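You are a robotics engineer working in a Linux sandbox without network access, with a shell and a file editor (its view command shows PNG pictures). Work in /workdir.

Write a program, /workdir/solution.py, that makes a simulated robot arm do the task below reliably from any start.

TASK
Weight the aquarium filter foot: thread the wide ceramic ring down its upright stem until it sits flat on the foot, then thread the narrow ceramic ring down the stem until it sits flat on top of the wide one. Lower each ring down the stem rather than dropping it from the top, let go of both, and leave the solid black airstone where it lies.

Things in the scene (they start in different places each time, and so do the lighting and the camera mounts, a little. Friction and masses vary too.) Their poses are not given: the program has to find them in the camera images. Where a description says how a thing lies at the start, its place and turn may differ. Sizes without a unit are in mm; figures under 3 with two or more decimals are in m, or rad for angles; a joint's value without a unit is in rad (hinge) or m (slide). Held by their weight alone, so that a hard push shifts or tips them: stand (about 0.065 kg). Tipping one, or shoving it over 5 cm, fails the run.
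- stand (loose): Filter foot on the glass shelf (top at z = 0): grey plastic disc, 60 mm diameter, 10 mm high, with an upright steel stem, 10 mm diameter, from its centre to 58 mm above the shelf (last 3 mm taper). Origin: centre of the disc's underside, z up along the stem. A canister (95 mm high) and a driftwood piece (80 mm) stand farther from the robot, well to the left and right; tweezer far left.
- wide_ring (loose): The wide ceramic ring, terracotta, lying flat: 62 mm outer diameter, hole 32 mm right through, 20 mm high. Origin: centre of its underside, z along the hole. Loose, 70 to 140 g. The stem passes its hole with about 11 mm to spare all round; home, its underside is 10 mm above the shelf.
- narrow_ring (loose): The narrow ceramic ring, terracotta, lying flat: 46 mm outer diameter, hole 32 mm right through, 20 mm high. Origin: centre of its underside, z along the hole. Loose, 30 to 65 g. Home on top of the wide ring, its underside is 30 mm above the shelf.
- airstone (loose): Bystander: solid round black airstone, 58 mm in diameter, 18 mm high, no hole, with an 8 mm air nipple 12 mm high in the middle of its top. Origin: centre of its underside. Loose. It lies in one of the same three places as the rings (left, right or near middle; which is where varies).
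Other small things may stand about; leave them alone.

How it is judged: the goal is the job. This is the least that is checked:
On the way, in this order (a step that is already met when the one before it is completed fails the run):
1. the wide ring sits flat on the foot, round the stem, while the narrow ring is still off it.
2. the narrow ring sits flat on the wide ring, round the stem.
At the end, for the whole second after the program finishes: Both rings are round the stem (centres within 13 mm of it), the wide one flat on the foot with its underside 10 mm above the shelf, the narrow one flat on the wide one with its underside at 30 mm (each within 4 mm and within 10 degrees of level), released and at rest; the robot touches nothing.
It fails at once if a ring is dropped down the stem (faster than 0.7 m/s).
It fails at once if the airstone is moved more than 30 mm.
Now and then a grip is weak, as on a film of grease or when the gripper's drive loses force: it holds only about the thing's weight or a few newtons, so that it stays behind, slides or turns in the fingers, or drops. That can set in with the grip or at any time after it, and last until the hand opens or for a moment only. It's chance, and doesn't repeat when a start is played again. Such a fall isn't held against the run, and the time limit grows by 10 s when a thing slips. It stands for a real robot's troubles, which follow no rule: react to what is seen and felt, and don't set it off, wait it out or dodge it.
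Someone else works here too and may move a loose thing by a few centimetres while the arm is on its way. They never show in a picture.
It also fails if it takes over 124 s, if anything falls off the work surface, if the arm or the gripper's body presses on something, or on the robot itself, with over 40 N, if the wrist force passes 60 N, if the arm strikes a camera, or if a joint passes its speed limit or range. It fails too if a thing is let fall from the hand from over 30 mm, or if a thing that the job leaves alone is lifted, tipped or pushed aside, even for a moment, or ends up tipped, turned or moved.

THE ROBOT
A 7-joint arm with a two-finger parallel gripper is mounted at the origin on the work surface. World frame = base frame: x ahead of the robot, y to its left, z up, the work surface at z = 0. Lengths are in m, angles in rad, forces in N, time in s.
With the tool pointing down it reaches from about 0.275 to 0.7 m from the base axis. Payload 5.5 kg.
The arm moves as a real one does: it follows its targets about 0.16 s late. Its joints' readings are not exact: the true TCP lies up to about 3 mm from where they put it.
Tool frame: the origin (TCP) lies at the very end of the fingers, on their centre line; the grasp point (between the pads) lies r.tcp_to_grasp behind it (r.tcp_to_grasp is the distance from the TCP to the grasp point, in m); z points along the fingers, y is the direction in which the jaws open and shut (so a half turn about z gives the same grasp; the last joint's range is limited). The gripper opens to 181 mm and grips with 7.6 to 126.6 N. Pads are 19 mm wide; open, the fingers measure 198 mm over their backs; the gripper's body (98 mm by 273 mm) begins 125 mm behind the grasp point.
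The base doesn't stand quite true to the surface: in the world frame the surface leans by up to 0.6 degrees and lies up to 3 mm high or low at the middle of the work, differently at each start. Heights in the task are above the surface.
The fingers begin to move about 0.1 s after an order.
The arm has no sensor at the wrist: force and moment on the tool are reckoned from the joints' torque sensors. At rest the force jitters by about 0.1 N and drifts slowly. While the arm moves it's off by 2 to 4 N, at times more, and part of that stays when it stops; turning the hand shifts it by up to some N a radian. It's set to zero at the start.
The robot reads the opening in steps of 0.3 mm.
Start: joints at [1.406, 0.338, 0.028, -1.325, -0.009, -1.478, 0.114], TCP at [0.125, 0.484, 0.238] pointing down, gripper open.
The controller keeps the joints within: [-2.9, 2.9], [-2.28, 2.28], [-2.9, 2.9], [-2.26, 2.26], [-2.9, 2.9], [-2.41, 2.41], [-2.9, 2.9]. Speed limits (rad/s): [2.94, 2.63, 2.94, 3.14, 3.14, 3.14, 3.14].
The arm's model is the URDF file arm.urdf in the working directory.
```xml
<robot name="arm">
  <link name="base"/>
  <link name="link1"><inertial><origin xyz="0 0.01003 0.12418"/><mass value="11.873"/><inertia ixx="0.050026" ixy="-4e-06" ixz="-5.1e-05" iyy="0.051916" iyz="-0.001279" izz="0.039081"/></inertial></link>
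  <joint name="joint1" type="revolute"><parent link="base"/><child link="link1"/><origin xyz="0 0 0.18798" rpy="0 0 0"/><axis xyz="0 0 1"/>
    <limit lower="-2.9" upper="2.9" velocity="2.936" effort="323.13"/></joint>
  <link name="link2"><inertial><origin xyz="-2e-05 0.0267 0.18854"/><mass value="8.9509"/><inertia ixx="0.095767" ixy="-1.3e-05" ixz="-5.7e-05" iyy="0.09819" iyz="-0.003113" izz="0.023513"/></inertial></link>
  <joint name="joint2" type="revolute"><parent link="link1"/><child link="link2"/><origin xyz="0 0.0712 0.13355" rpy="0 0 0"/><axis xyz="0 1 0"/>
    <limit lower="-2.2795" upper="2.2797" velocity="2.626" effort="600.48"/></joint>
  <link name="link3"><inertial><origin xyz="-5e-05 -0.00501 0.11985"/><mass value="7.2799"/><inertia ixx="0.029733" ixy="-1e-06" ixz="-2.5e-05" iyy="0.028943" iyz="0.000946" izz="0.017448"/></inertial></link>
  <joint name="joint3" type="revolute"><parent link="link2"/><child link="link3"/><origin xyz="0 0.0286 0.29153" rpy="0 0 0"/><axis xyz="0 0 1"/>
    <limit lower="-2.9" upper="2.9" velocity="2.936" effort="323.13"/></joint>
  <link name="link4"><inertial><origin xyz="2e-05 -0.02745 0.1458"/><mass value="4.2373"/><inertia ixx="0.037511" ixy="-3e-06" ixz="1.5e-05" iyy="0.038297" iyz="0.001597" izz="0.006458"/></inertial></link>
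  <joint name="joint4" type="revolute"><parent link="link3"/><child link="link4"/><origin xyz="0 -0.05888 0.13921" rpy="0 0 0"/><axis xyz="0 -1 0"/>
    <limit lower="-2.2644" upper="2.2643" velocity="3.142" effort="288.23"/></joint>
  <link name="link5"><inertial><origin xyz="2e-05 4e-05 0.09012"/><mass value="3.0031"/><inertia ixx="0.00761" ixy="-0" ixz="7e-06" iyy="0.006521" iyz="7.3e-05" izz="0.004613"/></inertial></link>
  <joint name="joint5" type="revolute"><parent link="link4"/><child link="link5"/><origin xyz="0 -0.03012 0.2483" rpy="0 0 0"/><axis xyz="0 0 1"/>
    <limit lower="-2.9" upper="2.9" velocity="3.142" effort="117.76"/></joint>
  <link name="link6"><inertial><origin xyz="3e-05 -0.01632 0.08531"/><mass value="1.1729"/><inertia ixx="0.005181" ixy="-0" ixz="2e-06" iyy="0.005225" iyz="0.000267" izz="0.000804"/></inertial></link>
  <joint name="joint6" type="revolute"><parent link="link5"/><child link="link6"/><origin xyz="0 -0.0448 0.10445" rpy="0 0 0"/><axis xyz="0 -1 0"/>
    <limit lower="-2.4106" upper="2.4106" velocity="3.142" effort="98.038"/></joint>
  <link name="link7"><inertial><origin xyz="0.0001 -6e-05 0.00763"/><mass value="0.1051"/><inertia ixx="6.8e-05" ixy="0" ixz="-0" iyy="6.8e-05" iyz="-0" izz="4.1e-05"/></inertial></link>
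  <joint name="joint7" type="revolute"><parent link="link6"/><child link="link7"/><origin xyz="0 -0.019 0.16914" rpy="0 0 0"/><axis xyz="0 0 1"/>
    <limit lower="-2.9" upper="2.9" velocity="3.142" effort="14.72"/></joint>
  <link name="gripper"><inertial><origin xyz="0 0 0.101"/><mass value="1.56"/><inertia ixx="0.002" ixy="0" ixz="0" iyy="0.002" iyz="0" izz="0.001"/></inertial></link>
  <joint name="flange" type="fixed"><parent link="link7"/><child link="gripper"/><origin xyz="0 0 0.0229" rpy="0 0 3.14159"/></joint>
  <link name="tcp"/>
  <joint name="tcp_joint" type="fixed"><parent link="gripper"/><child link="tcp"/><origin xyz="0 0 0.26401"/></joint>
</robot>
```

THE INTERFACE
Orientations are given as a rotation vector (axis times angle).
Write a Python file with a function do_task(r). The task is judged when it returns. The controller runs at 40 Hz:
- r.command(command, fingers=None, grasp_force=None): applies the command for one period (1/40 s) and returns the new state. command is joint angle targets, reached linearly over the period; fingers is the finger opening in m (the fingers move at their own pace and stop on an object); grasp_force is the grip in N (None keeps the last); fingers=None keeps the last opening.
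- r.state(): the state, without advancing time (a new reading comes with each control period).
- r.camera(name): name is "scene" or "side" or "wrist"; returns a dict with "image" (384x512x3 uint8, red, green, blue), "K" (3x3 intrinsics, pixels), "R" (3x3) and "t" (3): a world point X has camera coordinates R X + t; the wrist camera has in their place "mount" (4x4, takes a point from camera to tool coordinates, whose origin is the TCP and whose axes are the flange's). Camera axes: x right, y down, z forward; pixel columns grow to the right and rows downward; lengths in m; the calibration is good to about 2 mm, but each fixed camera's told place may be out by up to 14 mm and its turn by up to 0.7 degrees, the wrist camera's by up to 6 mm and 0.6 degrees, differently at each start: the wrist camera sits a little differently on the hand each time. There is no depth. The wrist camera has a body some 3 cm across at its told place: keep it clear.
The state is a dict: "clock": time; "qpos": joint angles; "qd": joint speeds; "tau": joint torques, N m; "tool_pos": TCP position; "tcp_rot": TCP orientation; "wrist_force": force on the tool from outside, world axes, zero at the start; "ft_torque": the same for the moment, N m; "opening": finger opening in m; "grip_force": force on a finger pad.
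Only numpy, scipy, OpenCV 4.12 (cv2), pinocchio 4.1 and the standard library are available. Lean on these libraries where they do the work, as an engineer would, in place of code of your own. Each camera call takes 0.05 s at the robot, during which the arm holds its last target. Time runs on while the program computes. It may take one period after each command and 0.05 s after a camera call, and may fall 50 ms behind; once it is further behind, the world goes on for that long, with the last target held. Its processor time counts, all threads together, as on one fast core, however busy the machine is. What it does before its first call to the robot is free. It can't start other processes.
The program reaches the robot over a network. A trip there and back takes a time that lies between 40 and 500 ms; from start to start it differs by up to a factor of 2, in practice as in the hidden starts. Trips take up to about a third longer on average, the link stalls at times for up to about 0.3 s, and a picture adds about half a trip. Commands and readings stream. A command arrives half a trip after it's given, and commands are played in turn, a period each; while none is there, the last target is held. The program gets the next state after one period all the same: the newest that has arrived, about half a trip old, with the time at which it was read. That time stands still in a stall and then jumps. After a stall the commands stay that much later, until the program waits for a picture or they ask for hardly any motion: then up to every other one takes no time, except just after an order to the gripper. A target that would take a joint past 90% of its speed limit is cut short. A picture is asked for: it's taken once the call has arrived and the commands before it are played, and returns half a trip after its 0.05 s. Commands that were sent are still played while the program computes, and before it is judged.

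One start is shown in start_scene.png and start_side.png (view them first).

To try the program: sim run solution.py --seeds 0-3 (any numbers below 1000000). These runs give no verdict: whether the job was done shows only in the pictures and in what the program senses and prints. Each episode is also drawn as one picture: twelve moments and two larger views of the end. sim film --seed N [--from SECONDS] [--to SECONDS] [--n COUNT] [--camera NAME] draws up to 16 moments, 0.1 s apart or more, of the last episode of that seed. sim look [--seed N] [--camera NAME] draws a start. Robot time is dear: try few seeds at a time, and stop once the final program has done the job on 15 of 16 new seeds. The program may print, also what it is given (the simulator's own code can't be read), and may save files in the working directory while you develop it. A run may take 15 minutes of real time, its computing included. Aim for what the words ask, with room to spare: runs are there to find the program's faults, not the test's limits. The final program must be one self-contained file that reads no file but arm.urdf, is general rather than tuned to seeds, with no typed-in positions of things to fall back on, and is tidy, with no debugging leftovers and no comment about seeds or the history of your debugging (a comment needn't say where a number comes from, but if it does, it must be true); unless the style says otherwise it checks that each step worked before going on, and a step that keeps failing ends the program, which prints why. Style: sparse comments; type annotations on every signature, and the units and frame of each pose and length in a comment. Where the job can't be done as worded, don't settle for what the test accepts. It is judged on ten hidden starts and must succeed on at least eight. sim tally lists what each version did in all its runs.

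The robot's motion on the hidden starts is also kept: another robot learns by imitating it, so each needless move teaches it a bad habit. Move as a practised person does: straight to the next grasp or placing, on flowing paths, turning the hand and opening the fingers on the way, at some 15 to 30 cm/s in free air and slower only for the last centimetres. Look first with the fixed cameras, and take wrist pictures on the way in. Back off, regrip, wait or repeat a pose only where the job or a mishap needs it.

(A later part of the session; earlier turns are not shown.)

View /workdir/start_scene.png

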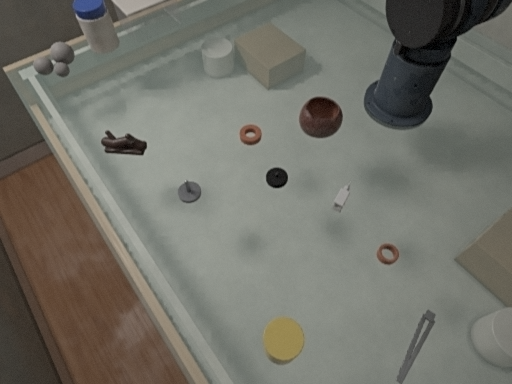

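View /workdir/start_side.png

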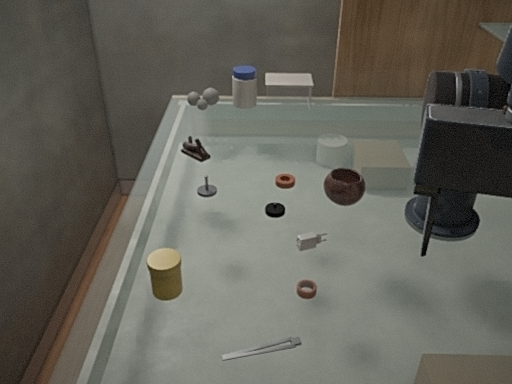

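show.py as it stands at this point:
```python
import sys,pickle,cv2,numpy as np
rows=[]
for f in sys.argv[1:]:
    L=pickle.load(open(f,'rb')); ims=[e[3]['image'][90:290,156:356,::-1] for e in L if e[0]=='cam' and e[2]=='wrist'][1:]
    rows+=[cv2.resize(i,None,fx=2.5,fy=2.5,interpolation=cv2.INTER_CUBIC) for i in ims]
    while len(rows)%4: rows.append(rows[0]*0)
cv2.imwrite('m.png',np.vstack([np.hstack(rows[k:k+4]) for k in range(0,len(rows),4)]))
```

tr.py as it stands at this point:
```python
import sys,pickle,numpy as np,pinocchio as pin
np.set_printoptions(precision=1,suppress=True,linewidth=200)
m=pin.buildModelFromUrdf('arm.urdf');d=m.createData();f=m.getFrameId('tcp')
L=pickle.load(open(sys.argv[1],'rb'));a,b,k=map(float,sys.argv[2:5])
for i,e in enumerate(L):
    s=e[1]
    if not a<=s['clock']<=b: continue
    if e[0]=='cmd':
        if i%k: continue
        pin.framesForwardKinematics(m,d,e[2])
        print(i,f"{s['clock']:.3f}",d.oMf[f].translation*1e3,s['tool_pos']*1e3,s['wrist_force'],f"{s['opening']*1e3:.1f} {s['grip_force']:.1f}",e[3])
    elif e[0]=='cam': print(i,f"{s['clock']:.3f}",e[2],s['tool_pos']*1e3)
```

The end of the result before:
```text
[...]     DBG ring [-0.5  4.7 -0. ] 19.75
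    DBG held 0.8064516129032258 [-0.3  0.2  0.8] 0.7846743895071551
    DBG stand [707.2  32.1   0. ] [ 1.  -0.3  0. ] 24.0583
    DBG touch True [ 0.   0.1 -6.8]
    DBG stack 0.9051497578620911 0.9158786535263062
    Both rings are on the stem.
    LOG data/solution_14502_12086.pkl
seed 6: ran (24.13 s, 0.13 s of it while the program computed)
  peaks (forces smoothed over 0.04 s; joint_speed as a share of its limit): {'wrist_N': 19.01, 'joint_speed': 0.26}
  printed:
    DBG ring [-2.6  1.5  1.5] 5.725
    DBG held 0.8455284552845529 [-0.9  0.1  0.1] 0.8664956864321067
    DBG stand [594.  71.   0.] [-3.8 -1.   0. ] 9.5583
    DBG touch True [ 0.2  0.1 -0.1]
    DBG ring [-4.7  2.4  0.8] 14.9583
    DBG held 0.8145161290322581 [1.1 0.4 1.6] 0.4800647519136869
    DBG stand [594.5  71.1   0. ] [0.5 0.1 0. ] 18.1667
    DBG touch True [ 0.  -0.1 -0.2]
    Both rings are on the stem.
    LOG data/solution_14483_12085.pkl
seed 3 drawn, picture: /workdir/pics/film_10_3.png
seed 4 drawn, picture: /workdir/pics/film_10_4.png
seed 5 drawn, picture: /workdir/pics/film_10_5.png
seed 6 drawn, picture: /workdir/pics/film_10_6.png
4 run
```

```bash
cd /workdir; cat > show.py <<'E'
import sys,pickle,cv2,numpy as np
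rows=[]
for f in sys.argv[1:]:
    L=pickle.load(open(f,'rb')); ims=[e[3]['image'][60:280,146:366,::-1] for e in L if e[0]=='cam' and e[2]=='wrist'][1:]
    rows+=[cv2.convertScaleAbs(cv2.resize(i,None,fx=1.5,fy=1.5,interpolation=cv2.INTER_CUBIC),alpha=1.3) for i in ims]
    while len(rows)%6: rows.append(rows[0]*0)
cv2.imwrite('m.png',np.vstack([np.hstack(rows[k:k+6]) for k in range(0,len(rows),6)]))
E
python3 show.py data/solution_*1208{2,4,6,5}.pkl; python3 tr.py data/solution_14502_12086.pkl 5.8 17 4
```

View /workdir/m.png

```text
160 5.892 wrist [ 533.4 -232.5   86.4]
164 5.967 [ 533.2 -233.4   84.4] [ 533.5 -232.6   86.1] [ 3.9 -3.2  0.1] 96.1 0.0 None
168 6.050 [ 533.1 -233.6   80.5] [ 533.4 -232.8   85.6] [ 4.5 -2.8 -0.1] 96.1 0.0 None
172 6.167 [ 532.8 -233.8   70.1] [ 533.2 -233.2   85.2] [ 4.2 -3.1 -0. ] 96.1 0.0 None
176 6.275 [ 532.5 -234.2   53.2] [ 533.2 -233.4   85. ] [ 4.1 -3.  -0.2] 96.1 0.0 None
180 6.383 [ 532.3 -234.3   35.4] [ 534.1 -233.8   84.7] [ 3.8 -2.6  0.5] 96.1 0.0 None
184 6.467 [ 532.3 -234.3   22.3] [ 536.8 -234.8   83.4] [ 3.2 -0.9  0.9] 96.1 0.0 None
188 6.567 [ 532.3 -234.3   13.6] [ 538.7 -235.7   76.5] [ 4.1 -1.4  2.8] 96.1 0.0 None
192 6.675 [ 532.3 -234.3    8.1] [ 536.2 -235.2   59.8] [ 5.1 -3.3  2.2] 96.1 0.0 None
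196 6.767 [ 532.3 -234.3    6. ] [ 535.  -235.1   43.9] [ 4.  -2.3  2.2] 96.1 0.0 None
200 6.850 [ 532.3 -234.3    5.7] [ 534.3 -234.9   31. ] [ 3.3 -1.8 -0.9] 96.1 0.0 0.0
204 6.933 [ 532.3 -234.3    5.7] [ 533.5 -234.7   20.9] [ 2.8 -1.2 -0.9] 96.1 0.0 None
208 6.992 [ 532.3 -234.3    5.7] [ 533.  -234.5   15.6] [ 2.4 -0.4 -1.5] 96.1 0.0 None
212 7.167 [ 532.3 -234.3    5.7] [ 532.7 -234.4    7.9] [ 2.2 -2.2 -0.7] 96.1 0.0 None
216 7.267 [ 532.3 -234.3    5.7] [ 532.8 -234.5    6.8] [ 2.  -2.8 -0.4] 92.4 0.0 None
220 7.325 [ 532.3 -234.3    5.7] [ 532.8 -234.5    6.6] [ 1.7 -2.8 -0.4] 82.4 0.0 None
224 7.450 [ 532.3 -234.3    5.7] [ 532.8 -234.5    6.4] [ 1.4 -3.   2.3] 62.3 10.0 None
228 7.575 [ 532.3 -234.3    6.8] [ 532.8 -234.5    6.4] [ 1.6 -2.3  6.2] 62.3 10.0 None
232 7.642 [ 532.3 -234.3   12.1] [ 532.8 -234.5    6.3] [ 1.6 -2.2  6.8] 62.3 10.0 None
236 7.742 [ 532.3 -234.3   24.3] [ 532.8 -234.5    6.3] [ 1.5 -2.2  6.8] 62.3 10.0 None
240 7.867 [ 532.4 -234.3   43.5] [ 532.8 -234.5    6.3] [ 1.5 -2.3  6.8] 62.3 10.0 None
244 7.967 [ 532.9 -233.6   66.8] [ 532.8 -234.5    6.3] [ 1.6 -2.3  6.8] 62.3 10.0 None
248 8.067 [ 535.9 -228.9   86.3] [ 531.8 -234.2    6.4] [ 4.2 -3.3  2.8] 62.3 10.0 None
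252 8.100 [ 543.2 -218.    98. ] [ 529.6 -233.5    6.8] [ 2.9 -1.2 -2.3] 62.3 10.0 None
256 8.250 [ 554.8 -200.5  102.5] [ 526.1 -232.8   23.6] [ 2.7 -0.3 -2.5] 62.3 10.0 None
260 8.358 [ 569.2 -178.8  103. ] [ 528.4 -234.1   47. ] [ 4.  -2.   0.1] 62.3 10.0 None
264 8.467 [ 584.1 -156.3  103. ] [ 530.8 -235.3   65.8] [ 4.3 -0.6 -1. ] 62.3 10.0 None
268 8.575 [ 599.1 -133.8  103. ] [ 531.7 -232.3   80. ] [ 2.6 -1.4 -1.5] 62.3 10.0 None
272 8.675 [ 614.  -111.3  103. ] [ 539.  -223.4   91.7] [ 2.4 -3.2 -0.2] 60.2 10.0 None
276 8.742 [628.9 -88.8 103. ] [ 547.1 -213.3   98. ] [ 1.1 -2.8 -0.5] 60.2 10.0 None
280 8.875 [643.4 -67.  102.1] [ 567.  -186.4  105.5] [ 3.4 -3.4 -0.1] 60.2 10.0 None
284 8.975 [655.3 -48.7 100. ] [ 581.5 -163.8  105.8] [ 3.2 -2.9 -0.5] 60.2 10.0 None
288 9.067 [663.5 -36.3  97.4] [ 594.9 -143.   105.4] [ 3.9 -1.5  0.2] 60.2 10.0 None
292 9.183 [667.8 -29.8  95.6] [ 612.4 -116.5  105.3] [ 3.7 -2.2  1.2] 60.2 10.0 None
296 9.275 [669.  -27.9  95.1] [626.2 -95.7 105.3] [ 2.9 -2.1  1.7] 60.2 10.0 None
300 9.283 [669.2 -27.7  95. ] [627.5 -93.9 105.2] [ 2.4 -2.1  1.5] 60.2 10.0 None
304 9.475 [669.2 -27.7  95. ] [652.9 -54.9 102. ] [ 2.8 -1.4  0.1] 60.2 10.0 None
307 9.983 wrist [669.1 -28.9  96.1]
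312 10.083 [669.8 -26.8  95. ] [669.2 -28.6  95.9] [ 3.8 -1.5 -0.5] 60.2 10.0 None
316 10.183 [672.7 -22.3  95. ] [669.2 -28.3  95.5] [ 4.1 -1.3 -0.8] 60.2 10.0 None
320 10.267 [679.3 -12.6  95. ] [669.1 -28.1  95.2] [ 4.2 -1.3 -0.8] 60.2 10.0 None
324 10.367 [688.    0.3  95. ] [669.2 -27.9  95.1] [ 4.5 -1.5 -0.8] 60.2 10.0 None
328 10.442 [696.8  13.6  94.9] [669.3 -27.7  95.1] [ 4.3 -1.2 -0.7] 60.2 10.0 None
332 10.583 [704.5  25.2  92.2] [670.6 -25.7  95.6] [ 3.9 -2.5 -1.5] 60.2 10.0 None
336 10.625 [708.8  31.7  83. ] [671.9 -23.9  95.9] [ 2.8 -2.4 -1.2] 60.2 10.0 None
340 10.783 [709.8  33.1  68.4] [681.9  -9.7  96.4] [ 2.1 -2.8  1.4] 60.2 10.0 None
344 10.875 [709.8  33.2  54.2] [689.4   2.   95.9] [ 2.6 -2.8  0.9] 60.2 10.0 None
348 10.983 [709.7  33.2  43.9] [698.7  16.2  94.3] [ 2.6 -1.2  0.5] 60.2 10.0 None
352 11.067 [709.7  33.2  37. ] [705.   25.5  90.2] [ 4.4 -1.4  0.8] 60.2 10.0 None
356 11.175 [709.7  33.2  32.3] [706.9  32.2  79.2] [ 1.6 -0.9 -2. ] 60.2 10.0 None
360 11.275 [709.7  33.2  29.2] [711.9  34.2  68.2] [ 4.4 -1.2  0.5] 60.2 10.0 None
364 11.367 [709.7  33.2  27.2] [710.6  34.1  56.4] [ 4.1 -0.8 -2.6] 60.2 10.0 None
368 11.483 [709.7  33.2  26.1] [709.8  33.7  44.7] [ 2.9 -0.4 -0.4] 60.2 10.0 None
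372 11.583 [709.7  33.2  25.4] [709.9  33.7  37.7] [ 3.3 -0.4 -0.7] 60.2 10.0 None
376 11.683 [709.7  33.2  24.9] [709.9  33.6  32.8] [ 3.2 -0.7  0.5] 60.2 10.0 None
380 11.767 [709.7  33.2  24.8] [709.9  33.6  30. ] [ 0.9 -1.1  0.1] 60.2 10.0 None
384 11.883 [709.7  33.2  24.6] [709.9  33.6  27.6] [ 1.  -1.5 -0.1] 60.2 10.0 None
388 11.975 [709.7  33.2  24.3] [709.9  33.6  26.5] [ 1.3 -0.8  0.6] 60.2 10.0 None
392 12.050 [709.7  33.2  24.1] [709.9  33.6  25.9] [ 1.6 -0.8 -0. ] 60.2 10.0 None
396 12.175 [709.7  33.2  23.8] [709.8  33.6  25.1] [ 1.9 -1.2 -0.3] 60.2 10.0 None
400 12.250 [709.7  33.2  23.6] [709.8  33.6  24.8] [ 2.1 -1.1 -0.1] 60.2 10.0 None
404 12.375 [709.7  33.2  23.3] [709.8  33.6  24.4] [ 1.7 -1.1 -0.3] 60.2 10.0 None
408 12.467 [709.7  33.2  23.1] [709.8  33.6  24.2] [ 2.  -1.1 -0.3] 60.2 10.0 None
412 12.575 [709.7  33.2  22.8] [709.8  33.6  23.9] [ 1.6 -1.2 -0.1] 60.2 10.0 None
416 12.675 [709.7  33.2  22.6] [709.8  33.6  23.7] [ 1.7 -1.6  0.2] 60.2 10.0 None
420 12.767 [709.7  33.2  22.3] [709.8  33.6  23.4] [ 1.5 -1.6  1. ] 60.2 10.0 None
424 12.842 [709.7  33.2  22.1] [709.8  33.6  23.3] [ 1.2 -1.6  1.3] 60.2 10.0 None
428 12.942 [709.7  33.2  21.8] [709.8  33.6  23.1] [ 1.6 -1.6  2. ] 60.2 10.0 None
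432 13.083 [709.7  33.2  21.6] [709.8  33.6  22.7] [ 1.8 -1.7  1.8] 60.2 10.0 None
436 13.183 [709.7  33.2  21.3] [709.8  33.6  22.4] [ 1.6 -2.1  1.5] 60.2 10.0 None
440 13.267 [709.7  33.2  21.1] [709.7  33.6  22.2] [ 1.7 -2.3  1.4] 60.2 10.0 None
444 13.383 [709.7  33.2  20.8] [709.7  33.6  21.9] [ 2.  -2.5  1.2] 60.2 10.0 None
448 13.492 [709.7  33.2  20.6] [709.7  33.6  21.6] [ 1.8 -2.5  0.9] 60.2 10.0 None
452 13.550 [709.7  33.2  20.3] [709.7  33.6  21.5] [ 1.8 -2.5  0.8] 60.2 10.0 None
456 13.683 [709.7  33.2  20.1] [709.7  33.6  21.1] [ 1.9 -2.7  1. ] 60.2 10.0 None
460 13.783 [709.7  33.2  19.8] [709.7  33.6  20.9] [ 2.3 -2.5  0.7] 60.2 10.0 None
464 13.875 [709.7  33.2  19.6] [709.7  33.6  20.6] [ 2.3 -2.7  0.7] 60.2 10.0 None
468 13.983 [709.7  33.2  19.3] [709.7  33.4  20.4] [ 2.1 -1.8  1.5] 60.2 10.0 None
472 14.083 [709.7  33.2  19.1] [709.7  33.2  20.1] [ 2.2 -2.   1.4] 60.2 10.0 None
476 14.183 [709.7  33.2  18.8] [709.7  33.1  19.9] [ 2.  -1.7  1.4] 60.2 10.0 None
480 14.292 [709.7  33.2  18.6] [709.7  33.1  19.7] [ 2.3 -1.8  1.2] 60.2 10.0 None
484 14.325 [709.7  33.2  18.3] [709.7  33.1  19.6] [ 2.3 -1.8  1. ] 60.2 10.0 None
488 14.492 [709.7  33.2  18.1] [709.7  33.1  19.2] [ 2.1 -1.8  1.1] 60.2 10.0 None
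492 14.575 [709.7  33.2  17.8] [709.7  33.1  18.9] [ 1.9 -1.8  0.9] 60.2 10.0 None
496 14.683 [709.7  33.2  17.6] [709.7  33.2  18.6] [ 2.  -1.9  0.9] 60.2 10.0 None
500 14.775 [709.7  33.2  17.3] [709.7  33.1  18.4] [ 1.7 -2.3  1.3] 60.2 10.0 None
504 14.867 [709.7  33.2  17.1] [709.7  33.2  18.2] [ 1.7 -2.1  1.7] 60.2 10.0 None
508 14.983 [709.7  33.2  16.8] [709.7  33.2  17.9] [ 1.4 -2.3  1.9] 60.2 10.0 None
512 15.075 [709.7  33.2  16.6] [709.7  33.2  17.7] [ 1.3 -2.4  2. ] 60.2 10.0 None
516 15.192 [709.7  33.2  16.3] [709.7  33.2  17.3] [ 1.  -2.2  1.8] 60.2 10.0 None
520 15.258 [709.7  33.2  16.1] [709.7  33.2  17.2] [ 0.9 -2.1  1.9] 60.2 10.0 None
524 15.375 [709.7  33.2  15.9] [709.7  33.2  16.9] [ 1.1 -2.1  1.5] 60.2 10.0 None
528 15.483 [709.7  33.2  15.9] [709.7  33.2  16.6] [ 1.1 -2.   1.5] 60.2 10.0 None
532 15.550 [709.7  33.2  15.9] [709.7  33.2  16.4] [ 1.2 -2.2  1.5] 60.2 10.0 None
536 15.692 [709.7  33.2  15.9] [709.7  33.2  16.1] [ 1.2 -2.4  1.6] 60.2 10.0 None
540 15.758 [709.7  33.2  15.9] [709.7  33.2  16. ] [ 1.1 -1.8  0.6] 65.1 0.0 None
544 15.875 [709.7  33.2  16.5] [709.6  33.2  15.8] [ 1.1 -1.4  0.6] 87.2 0.0 None
548 15.967 [709.7  33.2  20.5] [709.7  33.2  15.8] [ 1.  -1.5  0.5] 94.8 0.0 None
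552 16.042 [709.8  33.2  30.9] [709.7  33.2  15.8] [ 1.  -1.5  0.5] 95.8 0.0 None
556 16.100 [709.8  33.2  47.9] [709.7  33.2  15.8] [ 0.9 -1.5  0.6] 96.1 0.0 None
560 16.250 [709.3  33.1  66.2] [709.7  33.2  15.8] [ 0.9 -1.5  0.5] 96.1 0.0 None
564 16.383 [708.2  32.9  78.8] [707.2  32.9  15.9] [ 1.9 -1.6 -1.9] 96.1 0.0 None
568 16.483 [706.7  32.7  84.1] [704.   32.3  21.9] [ 3.3 -3.3 -2.2] 96.1 0.0 None
572 16.583 [706.   32.6  85. ] [706.2  32.2  38.5] [ 3.9  0.5 -0.3] 96.1 0.0 None
576 16.650 [706.   32.6  85. ] [707.3  32.1  51.1] [2.3 0.9 1.4] 96.1 0.0 None
580 16.750 [706.   32.6  85. ] [707.8  31.9  67. ] [ 1.9 -2.9  2.2] 96.1 0.0 None
```

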